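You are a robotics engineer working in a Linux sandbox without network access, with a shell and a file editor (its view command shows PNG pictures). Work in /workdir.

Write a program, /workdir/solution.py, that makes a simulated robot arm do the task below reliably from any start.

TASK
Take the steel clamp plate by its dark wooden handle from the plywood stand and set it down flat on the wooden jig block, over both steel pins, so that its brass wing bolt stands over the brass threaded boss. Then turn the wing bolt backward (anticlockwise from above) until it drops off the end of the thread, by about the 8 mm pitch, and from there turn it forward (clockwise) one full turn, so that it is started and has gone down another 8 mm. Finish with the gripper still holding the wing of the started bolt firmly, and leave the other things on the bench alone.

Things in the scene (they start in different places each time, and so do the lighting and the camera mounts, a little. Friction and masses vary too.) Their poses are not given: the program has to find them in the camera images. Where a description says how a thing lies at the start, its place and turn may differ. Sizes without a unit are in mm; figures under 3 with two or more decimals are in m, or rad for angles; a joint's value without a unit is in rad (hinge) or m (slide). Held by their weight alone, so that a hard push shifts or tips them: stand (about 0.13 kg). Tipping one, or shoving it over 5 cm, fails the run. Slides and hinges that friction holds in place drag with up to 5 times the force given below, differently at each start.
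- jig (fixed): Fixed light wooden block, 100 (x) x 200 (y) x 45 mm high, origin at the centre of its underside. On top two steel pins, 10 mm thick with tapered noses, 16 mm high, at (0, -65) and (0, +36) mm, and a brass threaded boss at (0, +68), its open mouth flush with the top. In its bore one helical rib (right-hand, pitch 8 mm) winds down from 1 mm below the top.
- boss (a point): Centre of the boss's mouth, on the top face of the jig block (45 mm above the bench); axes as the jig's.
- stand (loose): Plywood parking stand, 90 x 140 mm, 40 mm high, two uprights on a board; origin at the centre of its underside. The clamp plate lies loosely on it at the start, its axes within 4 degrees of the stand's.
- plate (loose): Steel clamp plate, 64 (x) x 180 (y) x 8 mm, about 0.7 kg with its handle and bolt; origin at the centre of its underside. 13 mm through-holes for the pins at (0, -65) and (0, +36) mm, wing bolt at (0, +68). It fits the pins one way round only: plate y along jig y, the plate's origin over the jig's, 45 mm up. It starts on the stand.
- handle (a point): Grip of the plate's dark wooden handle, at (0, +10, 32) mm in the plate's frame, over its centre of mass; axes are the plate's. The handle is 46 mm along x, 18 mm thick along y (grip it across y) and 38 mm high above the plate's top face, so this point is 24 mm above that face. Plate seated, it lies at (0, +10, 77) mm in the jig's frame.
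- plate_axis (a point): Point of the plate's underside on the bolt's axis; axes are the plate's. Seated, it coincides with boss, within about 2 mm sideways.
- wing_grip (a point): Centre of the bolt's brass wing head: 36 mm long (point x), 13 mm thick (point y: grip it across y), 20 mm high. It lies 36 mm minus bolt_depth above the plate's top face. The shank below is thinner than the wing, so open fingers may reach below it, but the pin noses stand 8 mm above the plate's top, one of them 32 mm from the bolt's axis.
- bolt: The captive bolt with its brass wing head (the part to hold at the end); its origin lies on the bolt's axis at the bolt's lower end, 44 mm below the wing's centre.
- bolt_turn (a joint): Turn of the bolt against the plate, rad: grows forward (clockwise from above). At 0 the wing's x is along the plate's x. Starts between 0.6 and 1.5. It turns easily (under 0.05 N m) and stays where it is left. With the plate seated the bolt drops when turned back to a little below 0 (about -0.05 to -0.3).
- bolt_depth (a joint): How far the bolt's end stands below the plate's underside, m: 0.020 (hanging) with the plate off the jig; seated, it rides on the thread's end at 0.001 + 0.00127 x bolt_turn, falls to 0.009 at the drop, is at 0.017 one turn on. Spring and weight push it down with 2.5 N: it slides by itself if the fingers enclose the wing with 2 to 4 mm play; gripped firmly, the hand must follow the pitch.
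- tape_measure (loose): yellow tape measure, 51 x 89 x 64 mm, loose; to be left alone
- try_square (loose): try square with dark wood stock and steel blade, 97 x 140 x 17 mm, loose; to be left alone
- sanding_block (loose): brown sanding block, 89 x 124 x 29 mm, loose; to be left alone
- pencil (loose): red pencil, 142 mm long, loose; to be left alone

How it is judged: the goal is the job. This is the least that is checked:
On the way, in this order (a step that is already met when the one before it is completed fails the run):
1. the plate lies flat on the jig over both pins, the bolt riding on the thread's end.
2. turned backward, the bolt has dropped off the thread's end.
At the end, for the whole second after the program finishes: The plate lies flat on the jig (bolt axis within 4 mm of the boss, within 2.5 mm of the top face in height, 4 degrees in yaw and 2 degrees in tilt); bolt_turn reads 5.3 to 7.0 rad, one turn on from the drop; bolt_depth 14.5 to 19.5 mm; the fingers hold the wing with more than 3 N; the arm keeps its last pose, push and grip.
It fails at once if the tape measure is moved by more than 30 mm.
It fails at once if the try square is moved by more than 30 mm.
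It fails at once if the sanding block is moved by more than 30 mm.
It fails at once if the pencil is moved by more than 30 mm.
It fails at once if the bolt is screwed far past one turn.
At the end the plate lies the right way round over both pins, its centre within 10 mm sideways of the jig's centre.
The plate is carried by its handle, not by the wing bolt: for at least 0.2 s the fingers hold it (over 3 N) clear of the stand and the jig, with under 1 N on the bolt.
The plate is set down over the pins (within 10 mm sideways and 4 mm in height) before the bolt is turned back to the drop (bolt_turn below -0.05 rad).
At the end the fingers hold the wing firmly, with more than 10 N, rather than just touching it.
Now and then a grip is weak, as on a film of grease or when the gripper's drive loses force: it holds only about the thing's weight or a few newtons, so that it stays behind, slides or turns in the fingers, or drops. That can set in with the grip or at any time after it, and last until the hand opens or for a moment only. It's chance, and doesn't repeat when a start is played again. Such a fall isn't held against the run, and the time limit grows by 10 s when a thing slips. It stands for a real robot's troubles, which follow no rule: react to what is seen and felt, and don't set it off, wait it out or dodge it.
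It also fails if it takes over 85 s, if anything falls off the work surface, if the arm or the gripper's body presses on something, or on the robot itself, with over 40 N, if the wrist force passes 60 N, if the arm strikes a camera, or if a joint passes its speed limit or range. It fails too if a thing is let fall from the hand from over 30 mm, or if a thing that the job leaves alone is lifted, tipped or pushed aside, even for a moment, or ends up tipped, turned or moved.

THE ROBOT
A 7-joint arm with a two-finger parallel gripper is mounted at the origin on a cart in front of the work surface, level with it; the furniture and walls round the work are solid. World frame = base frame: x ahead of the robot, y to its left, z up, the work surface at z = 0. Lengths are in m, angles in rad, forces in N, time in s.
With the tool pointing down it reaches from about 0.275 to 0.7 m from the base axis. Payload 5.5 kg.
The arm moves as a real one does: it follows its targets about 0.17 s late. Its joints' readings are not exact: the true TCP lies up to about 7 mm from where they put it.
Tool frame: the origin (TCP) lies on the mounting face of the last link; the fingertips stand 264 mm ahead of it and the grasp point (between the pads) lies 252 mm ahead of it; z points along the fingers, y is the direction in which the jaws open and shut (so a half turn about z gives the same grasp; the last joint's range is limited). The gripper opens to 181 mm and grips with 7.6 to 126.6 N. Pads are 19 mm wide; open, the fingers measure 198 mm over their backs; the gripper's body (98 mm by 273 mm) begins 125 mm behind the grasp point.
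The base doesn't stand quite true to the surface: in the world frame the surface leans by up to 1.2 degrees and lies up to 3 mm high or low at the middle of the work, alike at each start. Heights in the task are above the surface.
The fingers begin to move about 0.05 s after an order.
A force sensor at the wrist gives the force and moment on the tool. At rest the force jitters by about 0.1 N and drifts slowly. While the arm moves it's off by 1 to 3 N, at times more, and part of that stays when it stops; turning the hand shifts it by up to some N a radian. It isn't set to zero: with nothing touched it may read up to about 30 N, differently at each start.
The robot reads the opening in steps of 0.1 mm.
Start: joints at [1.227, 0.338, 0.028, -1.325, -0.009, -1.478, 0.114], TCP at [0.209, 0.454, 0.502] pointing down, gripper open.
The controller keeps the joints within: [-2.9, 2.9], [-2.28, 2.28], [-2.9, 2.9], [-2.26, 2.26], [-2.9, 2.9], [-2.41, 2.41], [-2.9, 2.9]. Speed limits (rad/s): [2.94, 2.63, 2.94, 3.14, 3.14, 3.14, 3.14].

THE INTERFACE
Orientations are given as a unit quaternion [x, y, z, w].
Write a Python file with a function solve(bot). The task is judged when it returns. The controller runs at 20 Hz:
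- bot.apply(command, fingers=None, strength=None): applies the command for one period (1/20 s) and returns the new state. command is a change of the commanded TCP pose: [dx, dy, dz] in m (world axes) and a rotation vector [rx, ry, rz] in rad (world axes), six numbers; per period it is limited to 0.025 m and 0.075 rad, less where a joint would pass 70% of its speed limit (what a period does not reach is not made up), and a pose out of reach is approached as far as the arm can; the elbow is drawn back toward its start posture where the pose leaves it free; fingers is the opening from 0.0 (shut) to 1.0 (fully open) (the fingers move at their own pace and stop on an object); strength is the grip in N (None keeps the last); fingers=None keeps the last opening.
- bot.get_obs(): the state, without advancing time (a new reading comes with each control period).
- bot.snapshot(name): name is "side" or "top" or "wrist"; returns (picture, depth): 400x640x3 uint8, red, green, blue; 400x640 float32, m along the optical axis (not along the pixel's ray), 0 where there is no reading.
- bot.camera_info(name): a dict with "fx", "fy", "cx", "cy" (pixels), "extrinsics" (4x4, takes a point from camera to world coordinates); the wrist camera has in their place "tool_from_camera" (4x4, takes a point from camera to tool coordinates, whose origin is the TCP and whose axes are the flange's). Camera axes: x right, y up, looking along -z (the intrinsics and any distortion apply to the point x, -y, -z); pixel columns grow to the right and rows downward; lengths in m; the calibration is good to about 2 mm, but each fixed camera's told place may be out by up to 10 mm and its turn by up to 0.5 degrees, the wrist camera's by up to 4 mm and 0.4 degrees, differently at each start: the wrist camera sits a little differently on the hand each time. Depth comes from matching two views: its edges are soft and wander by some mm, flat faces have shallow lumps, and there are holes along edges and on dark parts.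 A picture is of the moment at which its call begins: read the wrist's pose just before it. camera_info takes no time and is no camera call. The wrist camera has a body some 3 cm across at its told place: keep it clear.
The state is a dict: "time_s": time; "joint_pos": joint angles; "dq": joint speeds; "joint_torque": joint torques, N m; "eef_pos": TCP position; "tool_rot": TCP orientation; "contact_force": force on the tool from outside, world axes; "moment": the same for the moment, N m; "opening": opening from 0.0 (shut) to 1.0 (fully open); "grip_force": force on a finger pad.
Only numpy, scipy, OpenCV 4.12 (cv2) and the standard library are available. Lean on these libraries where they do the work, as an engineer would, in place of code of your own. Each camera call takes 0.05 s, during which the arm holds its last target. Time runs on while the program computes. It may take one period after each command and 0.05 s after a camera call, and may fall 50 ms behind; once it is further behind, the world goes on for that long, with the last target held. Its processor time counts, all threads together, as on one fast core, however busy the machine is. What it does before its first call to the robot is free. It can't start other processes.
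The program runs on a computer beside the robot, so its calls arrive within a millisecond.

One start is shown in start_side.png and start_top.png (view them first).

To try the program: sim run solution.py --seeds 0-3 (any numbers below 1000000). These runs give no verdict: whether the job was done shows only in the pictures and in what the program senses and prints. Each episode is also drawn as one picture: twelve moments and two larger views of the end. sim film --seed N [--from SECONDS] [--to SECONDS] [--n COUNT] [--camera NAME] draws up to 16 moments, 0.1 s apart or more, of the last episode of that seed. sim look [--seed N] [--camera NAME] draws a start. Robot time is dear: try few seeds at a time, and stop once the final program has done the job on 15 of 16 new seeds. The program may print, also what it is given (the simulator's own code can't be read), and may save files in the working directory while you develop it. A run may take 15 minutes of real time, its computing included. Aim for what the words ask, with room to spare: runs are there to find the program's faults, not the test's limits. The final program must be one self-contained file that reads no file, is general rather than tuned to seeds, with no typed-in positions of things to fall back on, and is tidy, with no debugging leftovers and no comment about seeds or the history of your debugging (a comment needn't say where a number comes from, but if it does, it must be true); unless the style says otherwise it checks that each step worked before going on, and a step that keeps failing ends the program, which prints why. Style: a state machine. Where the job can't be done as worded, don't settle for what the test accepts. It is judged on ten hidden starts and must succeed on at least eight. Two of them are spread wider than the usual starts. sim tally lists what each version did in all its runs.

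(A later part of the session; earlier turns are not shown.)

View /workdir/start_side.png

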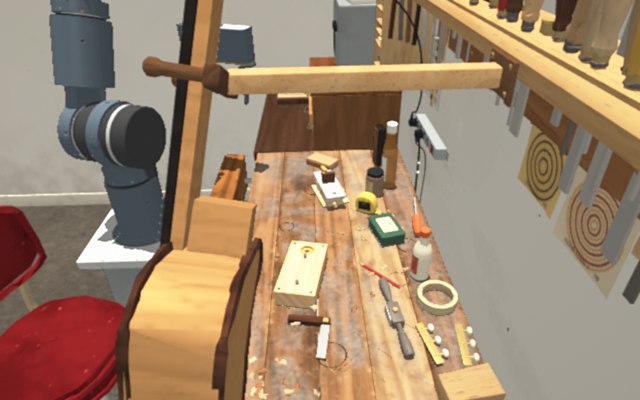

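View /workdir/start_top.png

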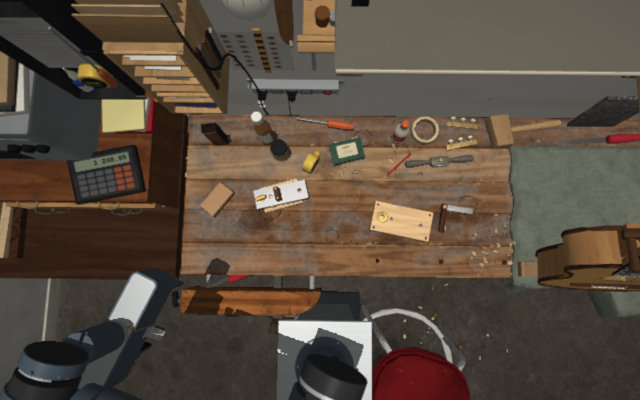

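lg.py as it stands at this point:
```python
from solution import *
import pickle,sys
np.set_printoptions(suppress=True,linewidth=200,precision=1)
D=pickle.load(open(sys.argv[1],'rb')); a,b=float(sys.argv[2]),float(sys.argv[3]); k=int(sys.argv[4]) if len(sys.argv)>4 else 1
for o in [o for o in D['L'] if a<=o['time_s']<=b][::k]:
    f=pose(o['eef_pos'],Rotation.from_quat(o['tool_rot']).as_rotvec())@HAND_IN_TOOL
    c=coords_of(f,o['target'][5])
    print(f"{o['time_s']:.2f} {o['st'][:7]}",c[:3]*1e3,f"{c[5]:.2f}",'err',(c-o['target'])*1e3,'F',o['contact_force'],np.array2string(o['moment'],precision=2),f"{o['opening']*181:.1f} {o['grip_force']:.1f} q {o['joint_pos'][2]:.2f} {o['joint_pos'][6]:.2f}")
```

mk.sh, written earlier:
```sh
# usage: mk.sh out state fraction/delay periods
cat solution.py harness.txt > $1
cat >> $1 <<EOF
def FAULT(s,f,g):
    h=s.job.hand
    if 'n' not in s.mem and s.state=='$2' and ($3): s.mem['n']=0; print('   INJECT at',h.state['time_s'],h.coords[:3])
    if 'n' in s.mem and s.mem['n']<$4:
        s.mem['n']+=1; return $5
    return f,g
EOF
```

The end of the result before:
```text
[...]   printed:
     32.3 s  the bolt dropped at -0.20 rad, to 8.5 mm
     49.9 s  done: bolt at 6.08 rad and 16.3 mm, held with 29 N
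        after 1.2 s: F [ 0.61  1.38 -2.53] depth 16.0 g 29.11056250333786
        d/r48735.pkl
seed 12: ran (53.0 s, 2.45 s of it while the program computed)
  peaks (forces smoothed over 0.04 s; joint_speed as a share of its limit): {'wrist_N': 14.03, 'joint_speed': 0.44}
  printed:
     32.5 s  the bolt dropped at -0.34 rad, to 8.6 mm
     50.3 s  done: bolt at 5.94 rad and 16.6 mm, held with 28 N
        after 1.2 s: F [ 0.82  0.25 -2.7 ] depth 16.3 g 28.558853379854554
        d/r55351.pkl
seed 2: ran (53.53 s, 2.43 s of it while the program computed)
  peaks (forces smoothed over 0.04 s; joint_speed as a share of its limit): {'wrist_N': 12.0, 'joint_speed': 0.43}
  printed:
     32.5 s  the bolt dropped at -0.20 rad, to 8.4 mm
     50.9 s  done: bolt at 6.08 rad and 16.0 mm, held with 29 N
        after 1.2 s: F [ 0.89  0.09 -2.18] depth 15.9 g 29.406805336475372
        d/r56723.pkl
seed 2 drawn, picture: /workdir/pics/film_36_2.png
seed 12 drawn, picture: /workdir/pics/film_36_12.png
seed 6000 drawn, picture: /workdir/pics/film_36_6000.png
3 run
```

```bash
cd /workdir; python3 lg.py d/r48735.pkl 48.4 52 3 | cut -c1-135;echo; python3 lg.py d/r56723.pkl 49.4 53 3 | cut -c1-135
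```

```text
48.49 hold_wi [ 558.1 -101.7   61.9] -0.13 err [-0.1 -0.1  0.4 -0.9  0.2  3.2] F [-2.6 10.4 17.3] [-0.05 -0.11  0.21] 16.5 1.5 q 0.01 0
48.64 hold_wi [ 558.1 -101.7   61.8] -0.13 err [-0.1 -0.1  0.4 -0.8  0.2  0.4] F [-2.3 10.6 13.9] [ 0.02 -0.27  0.18] 21.7 0.0 q 0.01 0
48.79 hold_wi [ 558.1 -101.7   61.8] -0.14 err [-0.2 -0.1  0.4 -0.8  0.2 -0.9] F [-2.2 10.5 13.7] [ 0.   -0.26  0.18] 21.9 0.0 q 0.01 0
48.94 hold_wi [ 558.5 -100.8   61.5] -0.14 err [ 0.4  0.9 -0.3  1.1  0.1 -0.9] F [-3.2  6.8 15.7] [-1.11  0.19  0.22] 17.3 2.0 q 0.01 0
49.09 hold_wi [ 558.8 -100.5   61.3] -0.14 err [ 0.7  1.2 -0.5  2.4 -0.1 -1.4] F [-3.7 11.4 22.5] [0.28 0.29 0.19] 13.2 28.8 q 0.02 0.0
49.24 hold_wi [ 558.9 -100.6   61.3] -0.14 err [ 0.8  1.1 -0.2  2.5 -0.1 -1.7] F [-5.  11.8 25.2] [0.35 0.57 0.18] 13.1 28.8 q 0.02 0.0
49.39 hold_wi [ 559.1 -100.7   61.2] -0.14 err [ 1.   1.  -0.2  2.4 -0.1 -1.8] F [-5.2 11.6 27.5] [0.32 0.64 0.15] 13.1 28.8 q 0.02 0.0
49.54 hold_wi [ 559.3 -101.    61.2] -0.14 err [ 1.2  0.7 -0.3  2.  -0.2 -1.8] F [-3.  10.1 25.2] [-0.12  0.06  0.19] 13.0 29.1 q 0.02 
49.69 hold_wi [ 559.4 -101.1   61.2] -0.14 err [ 1.3  0.7 -0.3  2.  -0.3 -2. ] F [-4.5 10.  23.1] [-0.14  0.47  0.17] 13.0 29.1 q 0.02 
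49.84 hold_wi [ 559.6 -101.1   61.3] -0.14 err [ 1.5  0.6 -0.1  2.1 -0.7 -2.1] F [-4.4  9.8 19. ] [-0.26  0.46  0.15] 13.0 29.1 q 0.02 
50.04 after [ 559.8 -101.2   61.5] -0.14 err [ 1.8  0.6  0.   1.8 -1.  -1.8] F [-2.6 10.3 13.7] [-0.07 -0.06  0.15] 13.0 29.1 q 0.02 0.
50.19 after [ 559.2 -101.1   61.5] -0.14 err [ 1.1  0.6  0.1  1.2 -1.1 -0.4] F [-1.2 10.7 11.9] [ 0.04 -0.57  0.21] 13.1 29.1 q 0.03 0.
50.34 after [ 558.7 -101.2   61.8] -0.14 err [ 0.6  0.5  0.3  0.8 -1.  -0.2] F [-1.4 11.4 11.2] [ 0.27 -0.5   0.21] 13.1 29.1 q 0.03 0.
50.49 after [ 558.5 -101.4   61.8] -0.14 err [ 0.4  0.3  0.4  0.4 -1.  -0.1] F [-1.4 11.6 11.2] [ 0.31 -0.48  0.21] 13.1 29.1 q 0.03 0.
50.64 after [ 558.5 -101.6   61.8] -0.14 err [ 0.4  0.1  0.4  0.1 -0.9 -0.1] F [-1.5 11.7 11.2] [ 0.31 -0.45  0.2 ] 13.0 29.1 q 0.03 0.
50.79 after [ 558.4 -101.7   61.8] -0.14 err [ 0.3  0.   0.4 -0.  -1.  -0.1] F [-1.7 11.7 11.1] [ 0.34 -0.45  0.2 ] 13.0 29.1 q 0.03 0.
50.94 after [ 558.4 -101.7   61.9] -0.14 err [ 0.3  0.   0.4 -0.1 -1.  -0.1] F [-1.5 11.8 11.1] [ 0.33 -0.44  0.2 ] 13.0 29.1 q 0.03 0.
51.09 after [ 558.4 -101.7   61.9] -0.14 err [ 0.3 -0.   0.4 -0.1 -1.  -0.1] F [-1.7 11.8 11.1] [ 0.33 -0.43  0.2 ] 13.0 29.1 q 0.03 0.

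49.48 hold_wi [ 520.6 -104.5   62.7] 0.17 err [-0.7  0.1  0.5  0.2  1.2  3.1] F [ -1.4  -6.1 -16.6] [0.15 0.03 0.01] 16.5 1.5 q 0.01 -0
49.62 hold_wi [ 520.5 -104.6   62.7] 0.17 err [-0.8  0.1  0.5  0.6  1.2  0.5] F [ -1.2  -5.3 -18.3] [ 0.34 -0.02 -0.03] 21.7 0.0 q 0.01
49.77 hold_wi [ 520.5 -104.7   62.7] 0.17 err [-0.8  0.   0.5  0.4  1.1 -0.1] F [ -1.6  -5.1 -18.5] [ 0.34  0.03 -0.03] 21.9 0.0 q 0.01
49.92 hold_wi [ 521.  -104.5   62.7] 0.17 err [ 0.5  0.2  0.   0.3 -0.2 -0.1] F [ -1.2  -5.1 -18.4] [ 0.33 -0.01 -0.02] 17.3 0.0 q 0.01
50.08 hold_wi [ 520.9 -104.5   62.8] 0.17 err [ 0.5  0.2  0.1  0.4 -0.3 -0.6] F [ -0.8  -4.8 -20.6] [ 0.44 -0.18 -0.01] 13.0 29.4 q 0.0
50.23 hold_wi [ 521.2 -104.6   62.8] 0.17 err [ 0.7  0.1  0.5  0.2 -1.  -0.8] F [ -1.4  -5.  -20.7] [ 0.43  0.11 -0.04] 12.9 29.4 q 0.0
50.38 hold_wi [ 521.3 -104.6   62.8] 0.17 err [ 0.9  0.   0.5  0.2 -1.4 -1.2] F [ -1.8  -4.6 -20.7] [ 0.47  0.14 -0.06] 12.9 29.4 q 0.0
50.52 hold_wi [ 521.3 -104.6   62.8] 0.16 err [ 0.9  0.   0.5  0.1 -1.6 -1.4] F [ -1.7  -4.6 -20.8] [ 0.48  0.13 -0.05] 12.9 29.4 q 0.0
50.67 hold_wi [ 521.3 -104.6   62.8] 0.16 err [ 0.9  0.   0.5  0.1 -1.6 -1.5] F [ -1.5  -4.7 -20.9] [ 0.49  0.09 -0.04] 12.9 29.4 q 0.0
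50.83 hold_wi [ 521.3 -104.6   62.9] 0.17 err [ 0.8  0.   0.6  0.1 -1.7 -0.9] F [ -1.2  -4.7 -20.8] [ 0.48  0.01 -0.05] 12.9 29.4 q 0.0
51.02 after [ 521.3 -104.6   62.9] 0.17 err [ 0.8  0.   0.6  0.1 -1.7 -0.4] F [ -1.2  -4.6 -20.7] [ 0.47 -0.03 -0.05] 12.9 29.4 q 0.01 
51.17 after [ 521.2 -104.7   62.9] 0.17 err [ 0.8  0.   0.6  0.1 -1.7 -0.3] F [ -1.1  -4.6 -20.8] [ 0.45 -0.06 -0.05] 12.9 29.4 q 0.01 
51.33 after [ 521.2 -104.7   62.9] 0.17 err [ 0.7 -0.   0.6  0.1 -1.7 -0.2] F [ -1.1  -4.6 -20.7] [ 0.44 -0.05 -0.05] 12.9 29.4 q 0.01 
51.48 after [ 521.2 -104.7   62.9] 0.17 err [ 0.7 -0.   0.6  0.1 -1.7 -0.1] F [ -0.9  -4.8 -20.7] [ 0.41 -0.07 -0.03] 12.9 29.4 q 0.01 
51.62 after [ 521.1 -104.7   62.9] 0.17 err [ 0.7 -0.   0.6  0.  -1.7 -0.1] F [ -0.9  -4.9 -20.7] [ 0.39 -0.09 -0.04] 12.9 29.4 q 0.01 
51.77 after [ 521.1 -104.7   63. ] 0.17 err [ 0.6 -0.   0.6  0.  -1.7 -0.1] F [ -0.8  -4.9 -20.7] [ 0.36 -0.11 -0.02] 13.0 29.4 q 0.01 
51.92 after [ 521.1 -104.7   63. ] 0.17 err [ 0.6 -0.   0.7  0.1 -1.7 -0.1] F [ -0.9  -4.9 -20.8] [ 0.34 -0.12 -0.03] 13.0 29.4 q 0.01 
52.08 after [ 521.  -104.7   63. ] 0.17 err [ 0.6 -0.   0.7  0.  -1.7 -0.1] F [ -0.7  -5.  -20.8] [ 0.33 -0.12 -0.02] 13.0 29.4 q 0.01
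```

```bash
cd /workdir; rm -f d/r*; md5sum solution.py; sim run solution.py --seeds 7000-7003; sim run solution.py --seeds 7004-7007
```

```text
63c2c72d091f7f1d1b6206dfc405f5d2  solution.py
seed 7000: ran (50.44 s, 1.59 s of it while the program computed)
  peaks (forces smoothed over 0.04 s; joint_speed as a share of its limit): {'wrist_N': 19.29, 'joint_speed': 0.43}
  printed:
     31.5 s  the bolt dropped at -0.20 rad, to 8.6 mm
     49.1 s  done: bolt at 6.08 rad and 16.4 mm, held with 29 N
seed 7001: ran (50.16 s, 1.51 s of it while the program computed)
  peaks (forces smoothed over 0.04 s; joint_speed as a share of its limit): {'wrist_N': 14.82, 'joint_speed': 0.43}
  printed:
     31.2 s  the bolt dropped at -0.13 rad, to 8.5 mm
     48.9 s  done: bolt at 6.15 rad and 16.4 mm, held with 29 N
seed 7002: ran (51.23 s, 1.58 s of it while the program computed)
  peaks (forces smoothed over 0.04 s; joint_speed as a share of its limit): {'wrist_N': 21.72, 'joint_speed': 0.46}
  printed:
     31.8 s  the bolt dropped at -0.27 rad, to 8.7 mm
     49.9 s  done: bolt at 6.01 rad and 16.6 mm, held with 29 N
seed 7003: ran (51.4 s, 1.55 s of it while the program computed)
  peaks (forces smoothed over 0.04 s; joint_speed as a share of its limit): {'wrist_N': 15.52, 'joint_speed': 0.47}
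  printed:
     31.7 s  the bolt dropped at -0.27 rad, to 9.1 mm
     50.1 s  done: bolt at 6.02 rad and 16.6 mm, held with 28 N
seed 7000 drawn, picture: /workdir/pics/film_40_7000.png
seed 7001 drawn, picture: /workdir/pics/film_40_7001.png
seed 7002 drawn, picture: /workdir/pics/film_40_7002.png
seed 7003 drawn, picture: /workdir/pics/film_40_7003.png
4 run
seed 7004: ran (46.37 s, 1.67 s of it while the program computed)
  peaks (forces smoothed over 0.04 s; joint_speed as a share of its limit): {'wrist_N': 8.67, 'joint_speed': 0.47}
  printed:
     31.9 s  the bolt dropped at -0.27 rad, to 8.3 mm
     45.1 s  done: bolt at 6.01 rad and 16.1 mm, held with 30 N
seed 7005: ran (50.35 s, 1.4 s of it while the program computed)
  peaks (forces smoothed over 0.04 s; joint_speed as a share of its limit): {'wrist_N': 8.71, 'joint_speed': 0.45}
  printed:
     30.7 s  the bolt dropped at -0.20 rad, to 8.2 mm
     49.0 s  done: bolt at 6.08 rad and 16.0 mm, held with 30 N
seed 7006: ran (47.68 s, 1.68 s of it while the program computed)
  peaks (forces smoothed over 0.04 s; joint_speed as a share of its limit): {'wrist_N': 28.57, 'joint_speed': 0.45}
  printed:
     33.3 s  the bolt dropped at -0.27 rad, to 8.9 mm
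     46.4 s  done: bolt at 6.01 rad and 17.1 mm, held with 29 N
seed 7007: ran (56.71 s, 2.01 s of it while the program computed)
  peaks (forces smoothed over 0.04 s; joint_speed as a share of its limit): {'wrist_N': 8.36, 'joint_speed': 0.41}
  printed:
     12.9 s  LIFT: the plate slides in the fingers
     42.2 s  the bolt dropped at -0.34 rad, to 9.0 mm
     55.4 s  done: bolt at 5.94 rad and 16.8 mm, held with 29 N
seed 7004 drawn, picture: /workdir/pics/film_44_7004.png
seed 7005 drawn, picture: /workdir/pics/film_44_7005.png
seed 7006 drawn, picture: /workdir/pics/film_44_7006.png
seed 7007 drawn, picture: /workdir/pics/film_44_7007.png
4 run
```

View /workdir/pics/film_44_7007.png

```bash
cd /workdir; sim run solution.py --seeds 7008-7011; sim run solution.py --seeds 7012-7015
```

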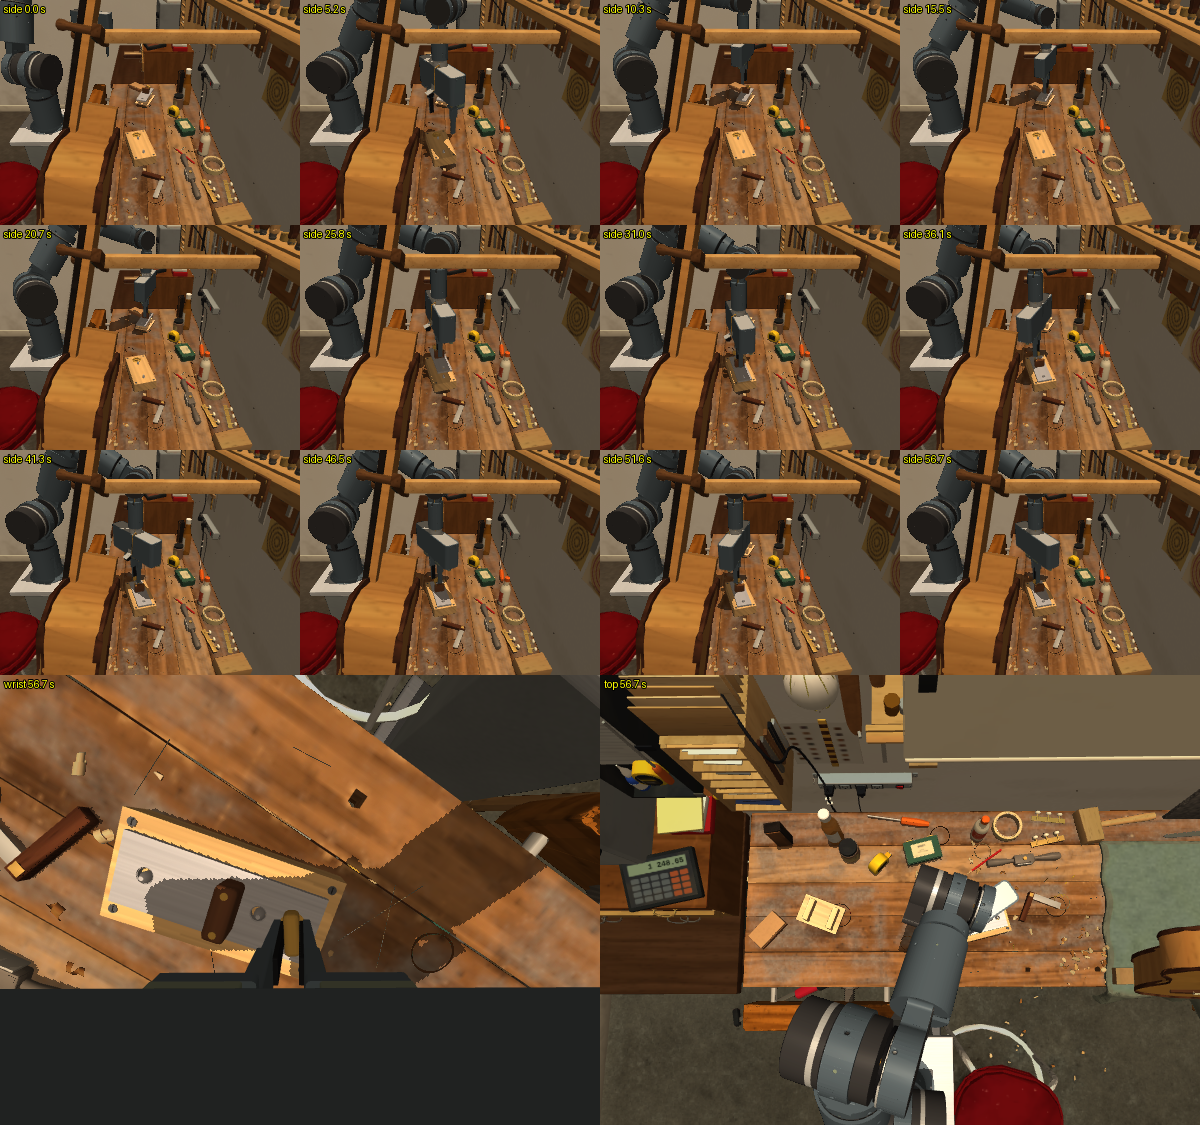

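```text
seed 7008: ran (47.69 s, 1.49 s of it while the program computed)
  peaks (forces smoothed over 0.04 s; joint_speed as a share of its limit): {'wrist_N': 12.81, 'joint_speed': 0.45}
  printed:
     33.3 s  the bolt dropped at -0.27 rad, to 8.1 mm
     46.4 s  done: bolt at 6.01 rad and 16.0 mm, held with 29 N
seed 7009: ran (52.43 s, 1.48 s of it while the program computed)
  peaks (forces smoothed over 0.04 s; joint_speed as a share of its limit): {'wrist_N': 16.85, 'joint_speed': 0.44}
  printed:
     32.8 s  the bolt dropped at -0.27 rad, to 8.7 mm
     51.1 s  done: bolt at 6.01 rad and 16.4 mm, held with 30 N
seed 7010: ran (50.91 s, 1.81 s of it while the program computed)
  peaks (forces smoothed over 0.04 s; joint_speed as a share of its limit): {'wrist_N': 11.58, 'joint_speed': 0.45}
  printed:
     33.7 s  the bolt dropped at -0.34 rad, to 8.6 mm
     49.6 s  done: bolt at 5.94 rad and 16.3 mm, held with 29 N
seed 7011: ran (51.97 s, 1.87 s of it while the program computed)
  peaks (forces smoothed over 0.04 s; joint_speed as a share of its limit): {'wrist_N': 22.02, 'joint_speed': 0.44}
  printed:
     32.3 s  the bolt dropped at -0.27 rad, to 8.3 mm
     50.7 s  done: bolt at 6.01 rad and 15.8 mm, held with 30 N
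seed 7008 drawn, picture: /workdir/pics/film_48_7008.png
seed 7009 drawn, picture: /workdir/pics/film_48_7009.png
seed 7010 drawn, picture: /workdir/pics/film_48_7010.png
seed 7011 drawn, picture: /workdir/pics/film_48_7011.png
4 run
seed 7012: ran (53.76 s, 1.61 s of it while the program computed)
  peaks (forces smoothed over 0.04 s; joint_speed as a share of its limit): {'wrist_N': 13.32, 'joint_speed': 0.43}
  printed:
     34.8 s  the bolt dropped at -0.27 rad, to 9.1 mm
     52.5 s  done: bolt at 6.01 rad and 16.7 mm, held with 29 N
seed 7013: ran (50.81 s, 1.71 s of it while the program computed)
  peaks (forces smoothed over 0.04 s; joint_speed as a share of its limit): {'wrist_N': 8.45, 'joint_speed': 0.43}
  printed:
     31.2 s  the bolt dropped at -0.13 rad, to 8.4 mm
     49.5 s  done: bolt at 6.15 rad and 16.2 mm, held with 29 N
seed 7014: ran (51.38 s, 1.48 s of it while the program computed)
  peaks (forces smoothed over 0.04 s; joint_speed as a share of its limit): {'wrist_N': 11.07, 'joint_speed': 0.44}
  printed:
     32.1 s  the bolt dropped at -0.27 rad, to 9.3 mm
     50.1 s  done: bolt at 6.01 rad and 17.1 mm, held with 29 N
seed 7015: ran (50.28 s, 1.68 s of it while the program computed)
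  peaks (forces smoothed over 0.04 s; joint_speed as a share of its limit): {'wrist_N': 15.4, 'joint_speed': 0.46}
  printed:
     32.9 s  the bolt dropped at -0.20 rad, to 9.4 mm
     49.0 s  done: bolt at 6.08 rad and 17.1 mm, held with 30 N
seed 7012 drawn, picture: /workdir/pics/film_52_7012.png
seed 7013 drawn, picture: /workdir/pics/film_52_7013.png
seed 7014 drawn, picture: /workdir/pics/film_52_7014.png
seed 7015 drawn, picture: /workdir/pics/film_52_7015.png
4 run
```

```bash
cd /workdir; python3 - <<'E'
import cv2,glob,numpy as np
W=[];T=[]
for s in range(7000,7016):
    im=cv2.imread(glob.glob(f'pics/film_*_{s}.png')[0])
    w=cv2.resize(im[760:1000,90:510],None,fx=1.05,fy=1.05); t=cv2.resize(im[790:1000,720:1130],(441,226))
    cv2.putText(w,str(s),(5,20),0,.7,(255,255,255),2); W.append(np.vstack([w,t]))
cv2.imwrite('m.png',np.vstack([np.hstack(W[i:i+4]) for i in range(0,16,4)]))
E
md5sum solution.py; sim tally | tail -30; grep -n -i -E 'seed|debug|open\(|pickle' solution.py
```

View /workdir/m.png

```text
63c2c72d091f7f1d1b6206dfc405f5d2  solution.py
versions 1-10: 14 runs
version 11, fc.py: 1 runs, on seeds 8; peak wrist force 16 N, highest fall 45 mm, largest shift of a thing to be left alone 0 mm
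version 12, fa.py: 1 runs, on seeds 9; peak wrist force 9 N, highest fall 29 mm, largest shift of a thing to be left alone 16 mm
version 13, fd.py: 1 runs, on seeds 11; peak wrist force 38 N, highest fall 10 mm, largest shift of a thing to be left alone 0 mm
version 14, fb.py: 1 runs, on seeds 13; peak wrist force 32 N, highest fall 0 mm, largest shift of a thing to be left alone 0 mm
version 15, fa.py: 1 runs, on seeds 12; peak wrist force 28 N, highest fall 3 mm, largest shift of a thing to be left alone 0 mm
version 16, dev.py: 4 runs, on seeds 111,127,132,141; peak wrist force 18 N, highest fall 0 mm, largest shift of a thing to be left alone 0 mm
version 17, solution.py: 4 runs, on seeds 5000-5003; peak wrist force 26 N, highest fall 0 mm, largest shift of a thing to be left alone 0 mm
version 18, dev.py: 1 runs, on seeds 5001; peak wrist force 8 N, highest fall 0 mm, largest shift of a thing to be left alone 0 mm
version 19, solution.py: 4 runs, on seeds 6000-6003; peak wrist force 15 N, highest fall 0 mm, largest shift of a thing to be left alone 0 mm
version 20, dev.py: 1 runs, on seeds 6000; peak wrist force 13 N, highest fall 0 mm, largest shift of a thing to be left alone 0 mm
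version 21, dev.py: 3 runs, on seeds 2,12,6000; peak wrist force 14 N, highest fall 0 mm, largest shift of a thing to be left alone 0 mm
version 22, solution.py as it stands: 16 runs, on seeds 7000-7015; peak wrist force 29 N, highest fall 0 mm, largest shift of a thing to be left alone 0 mm
```

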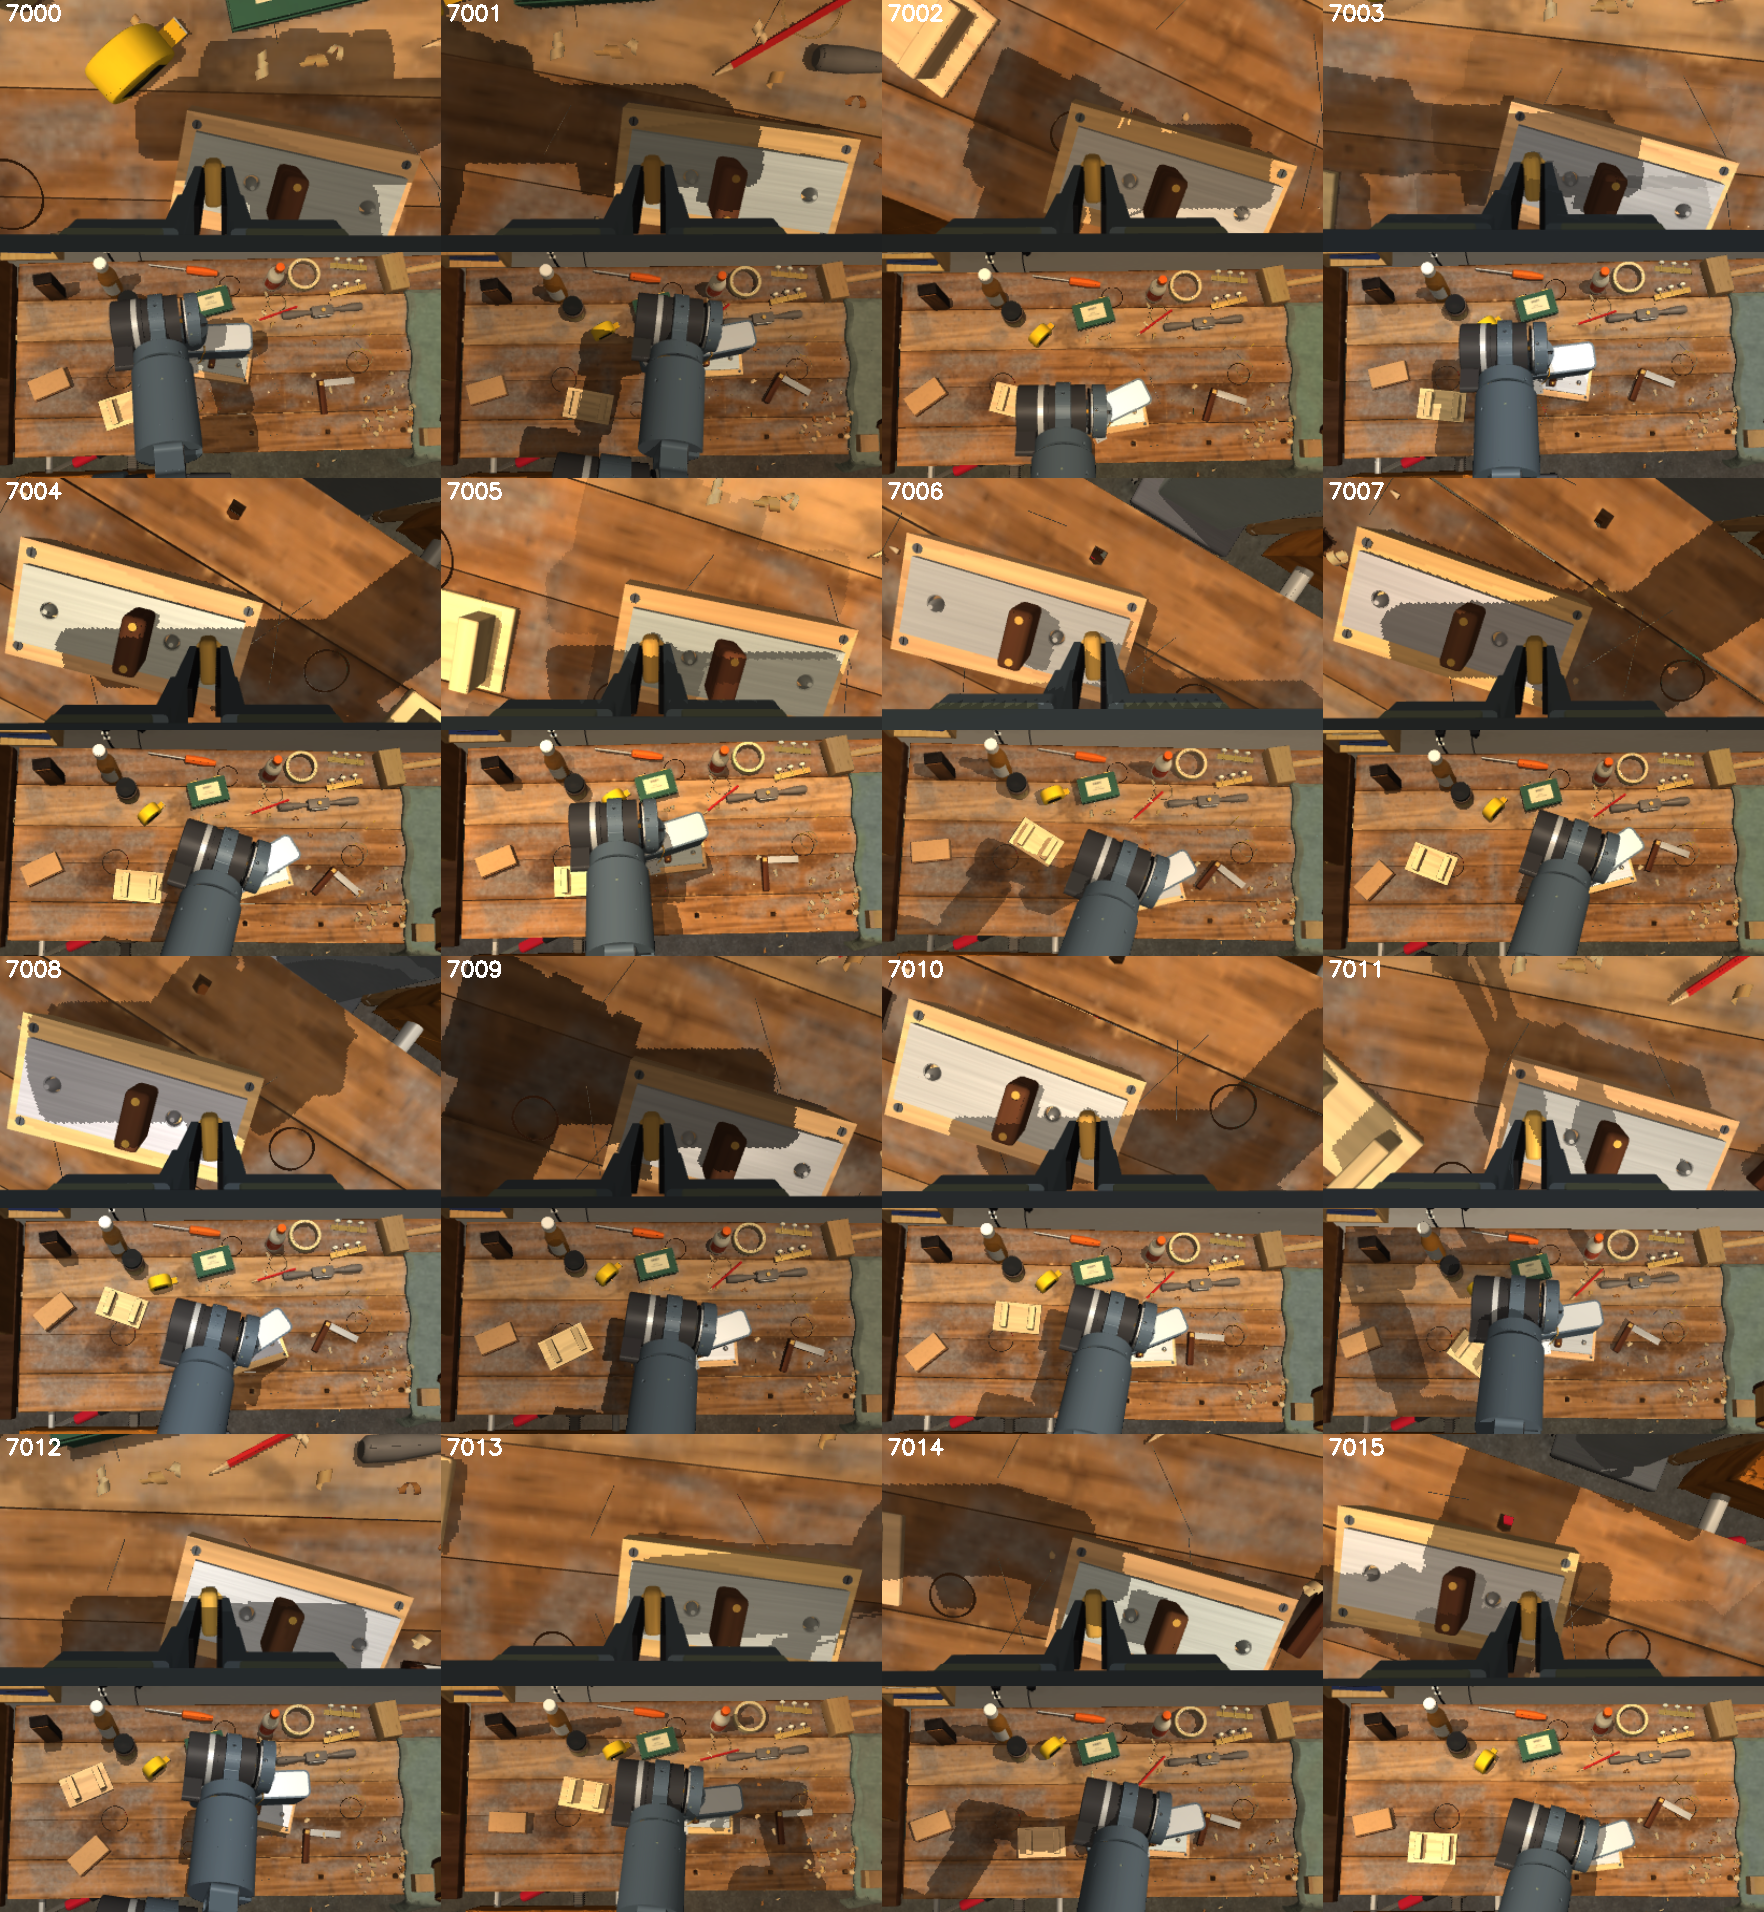

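```bash
cd /workdir; for p in dev.py fa.py fb.py fc.py fd.py; do sim tally $p; done; mkdir -p devtools; mv dev.py f[a-d].py p0.py p1.py per.py t[1-3].py v.py lg.py mk.sh harness.txt looks.txt o[1-4] m.png m2.png d devtools/ 2>/dev/null; rm -rf __pycache__; ls; md5sum solution.py
```

```text
versions 1-10: 14 runs
version 11, fc.py: 1 runs, on seeds 8; peak wrist force 16 N, highest fall 45 mm, largest shift of a thing to be left alone 0 mm
version 12, fa.py: 1 runs, on seeds 9; peak wrist force 9 N, highest fall 29 mm, largest shift of a thing to be left alone 16 mm
version 13, fd.py: 1 runs, on seeds 11; peak wrist force 38 N, highest fall 10 mm, largest shift of a thing to be left alone 0 mm
version 14, fb.py: 1 runs, on seeds 13; peak wrist force 32 N, highest fall 0 mm, largest shift of a thing to be left alone 0 mm
version 15, fa.py: 1 runs, on seeds 12; peak wrist force 28 N, highest fall 3 mm, largest shift of a thing to be left alone 0 mm
version 16, dev.py: 4 runs, on seeds 111,127,132,141; peak wrist force 18 N, highest fall 0 mm, largest shift of a thing to be left alone 0 mm
version 17, solution.py: 4 runs, on seeds 5000-5003; peak wrist force 26 N, highest fall 0 mm, largest shift of a thing to be left alone 0 mm
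version 18, dev.py: 1 runs, on seeds 5001; peak wrist force 8 N, highest fall 0 mm, largest shift of a thing to be left alone 0 mm
version 19, solution.py: 4 runs, on seeds 6000-6003; peak wrist force 15 N, highest fall 0 mm, largest shift of a thing to be left alone 0 mm
version 20, dev.py: 1 runs, on seeds 6000; peak wrist force 13 N, highest fall 0 mm, largest shift of a thing to be left alone 0 mm
version 21, dev.py as it stands: 3 runs, on seeds 2,12,6000; peak wrist force 14 N, highest fall 0 mm, largest shift of a thing to be left alone 0 mm
version 22, solution.py: 16 runs, on seeds 7000-7015; peak wrist force 29 N, highest fall 0 mm, largest shift of a thing to be left alone 0 mm
versions 1-10: 14 runs
version 11, fc.py: 1 runs, on seeds 8; peak wrist force 16 N, highest fall 45 mm, largest shift of a thing to be left alone 0 mm
version 12, fa.py: 1 runs, on seeds 9; peak wrist force 9 N, highest fall 29 mm, largest shift of a thing to be left alone 16 mm
version 13, fd.py: 1 runs, on seeds 11; peak wrist force 38 N, highest fall 10 mm, largest shift of a thing to be left alone 0 mm
version 14, fb.py: 1 runs, on seeds 13; peak wrist force 32 N, highest fall 0 mm, largest shift of a thing to be left alone 0 mm
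version 15, fa.py as it stands: 1 runs, on seeds 12; peak wrist force 28 N, highest fall 3 mm, largest shift of a thing to be left alone 0 mm
version 16, dev.py: 4 runs, on seeds 111,127,132,141; peak wrist force 18 N, highest fall 0 mm, largest shift of a thing to be left alone 0 mm
version 17, solution.py: 4 runs, on seeds 5000-5003; peak wrist force 26 N, highest fall 0 mm, largest shift of a thing to be left alone 0 mm
version 18, dev.py: 1 runs, on seeds 5001; peak wrist force 8 N, highest fall 0 mm, largest shift of a thing to be left alone 0 mm
version 19, solution.py: 4 runs, on seeds 6000-6003; peak wrist force 15 N, highest fall 0 mm, largest shift of a thing to be left alone 0 mm
version 20, dev.py: 1 runs, on seeds 6000; peak wrist force 13 N, highest fall 0 mm, largest shift of a thing to be left alone 0 mm
version 21, dev.py: 3 runs, on seeds 2,12,6000; peak wrist force 14 N, highest fall 0 mm, largest shift of a thing to be left alone 0 mm
version 22, solution.py: 16 runs, on seeds 7000-7015; peak wrist force 29 N, highest fall 0 mm, largest shift of a thing to be left alone 0 mm
versions 1-10: 14 runs
version 11, fc.py: 1 runs, on seeds 8; peak wrist force 16 N, highest fall 45 mm, largest shift of a thing to be left alone 0 mm
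version 12, fa.py: 1 runs, on seeds 9; peak wrist force 9 N, highest fall 29 mm, largest shift of a thing to be left alone 16 mm
version 13, fd.py: 1 runs, on seeds 11; peak wrist force 38 N, highest fall 10 mm, largest shift of a thing to be left alone 0 mm
version 14, fb.py as it stands: 1 runs, on seeds 13; peak wrist force 32 N, highest fall 0 mm, largest shift of a thing to be left alone 0 mm
version 15, fa.py: 1 runs, on seeds 12; peak wrist force 28 N, highest fall 3 mm, largest shift of a thing to be left alone 0 mm
version 16, dev.py: 4 runs, on seeds 111,127,132,141; peak wrist force 18 N, highest fall 0 mm, largest shift of a thing to be left alone 0 mm
version 17, solution.py: 4 runs, on seeds 5000-5003; peak wrist force 26 N, highest fall 0 mm, largest shift of a thing to be left alone 0 mm
version 18, dev.py: 1 runs, on seeds 5001; peak wrist force 8 N, highest fall 0 mm, largest shift of a thing to be left alone 0 mm
version 19, solution.py: 4 runs, on seeds 6000-6003; peak wrist force 15 N, highest fall 0 mm, largest shift of a thing to be left alone 0 mm
version 20, dev.py: 1 runs, on seeds 6000; peak wrist force 13 N, highest fall 0 mm, largest shift of a thing to be left alone 0 mm
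version 21, dev.py: 3 runs, on seeds 2,12,6000; peak wrist force 14 N, highest fall 0 mm, largest shift of a thing to be left alone 0 mm
version 22, solution.py: 16 runs, on seeds 7000-7015; peak wrist force 29 N, highest fall 0 mm, largest shift of a thing to be left alone 0 mm
versions 1-10: 14 runs
version 11, fc.py as it stands: 1 runs, on seeds 8; peak wrist force 16 N, highest fall 45 mm, largest shift of a thing to be left alone 0 mm
version 12, fa.py: 1 runs, on seeds 9; peak wrist force 9 N, highest fall 29 mm, largest shift of a thing to be left alone 16 mm
version 13, fd.py: 1 runs, on seeds 11; peak wrist force 38 N, highest fall 10 mm, largest shift of a thing to be left alone 0 mm
version 14, fb.py: 1 runs, on seeds 13; peak wrist force 32 N, highest fall 0 mm, largest shift of a thing to be left alone 0 mm
version 15, fa.py: 1 runs, on seeds 12; peak wrist force 28 N, highest fall 3 mm, largest shift of a thing to be left alone 0 mm
version 16, dev.py: 4 runs, on seeds 111,127,132,141; peak wrist force 18 N, highest fall 0 mm, largest shift of a thing to be left alone 0 mm
version 17, solution.py: 4 runs, on seeds 5000-5003; peak wrist force 26 N, highest fall 0 mm, largest shift of a thing to be left alone 0 mm
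version 18, dev.py: 1 runs, on seeds 5001; peak wrist force 8 N, highest fall 0 mm, largest shift of a thing to be left alone 0 mm
version 19, solution.py: 4 runs, on seeds 6000-6003; peak wrist force 15 N, highest fall 0 mm, largest shift of a thing to be left alone 0 mm
version 20, dev.py: 1 runs, on seeds 6000; peak wrist force 13 N, highest fall 0 mm, largest shift of a thing to be left alone 0 mm
version 21, dev.py: 3 runs, on seeds 2,12,6000; peak wrist force 14 N, highest fall 0 mm, largest shift of a thing to be left alone 0 mm
version 22, solution.py: 16 runs, on seeds 7000-7015; peak wrist force 29 N, highest fall 0 mm, largest shift of a thing to be left alone 0 mm
versions 1-10: 14 runs
version 11, fc.py: 1 runs, on seeds 8; peak wrist force 16 N, highest fall 45 mm, largest shift of a thing to be left alone 0 mm
version 12, fa.py: 1 runs, on seeds 9; peak wrist force 9 N, highest fall 29 mm, largest shift of a thing to be left alone 16 mm
version 13, fd.py as it stands: 1 runs, on seeds 11; peak wrist force 38 N, highest fall 10 mm, largest shift of a thing to be left alone 0 mm
version 14, fb.py: 1 runs, on seeds 13; peak wrist force 32 N, highest fall 0 mm, largest shift of a thing to be left alone 0 mm
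version 15, fa.py: 1 runs, on seeds 12; peak wrist force 28 N, highest fall 3 mm, largest shift of a thing to be left alone 0 mm
version 16, dev.py: 4 runs, on seeds 111,127,132,141; peak wrist force 18 N, highest fall 0 mm, largest shift of a thing to be left alone 0 mm
version 17, solution.py: 4 runs, on seeds 5000-5003; peak wrist force 26 N, highest fall 0 mm, largest shift of a thing to be left alone 0 mm
version 18, dev.py: 1 runs, on seeds 5001; peak wrist force 8 N, highest fall 0 mm, largest shift of a thing to be left alone 0 mm
version 19, solution.py: 4 runs, on seeds 6000-6003; peak wrist force 15 N, highest fall 0 mm, largest shift of a thing to be left alone 0 mm
version 20, dev.py: 1 runs, on seeds 6000; peak wrist force 13 N, highest fall 0 mm, largest shift of a thing to be left alone 0 mm
version 21, dev.py: 3 runs, on seeds 2,12,6000; peak wrist force 14 N, highest fall 0 mm, largest shift of a thing to be left alone 0 mm
version 22, solution.py: 16 runs, on seeds 7000-7015; peak wrist force 29 N, highest fall 0 mm, largest shift of a thing to be left alone 0 mm
devtools
pics
solution.py
start_side.png
start_top.png
63c2c72d091f7f1d1b6206dfc405f5d2  solution.py
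```

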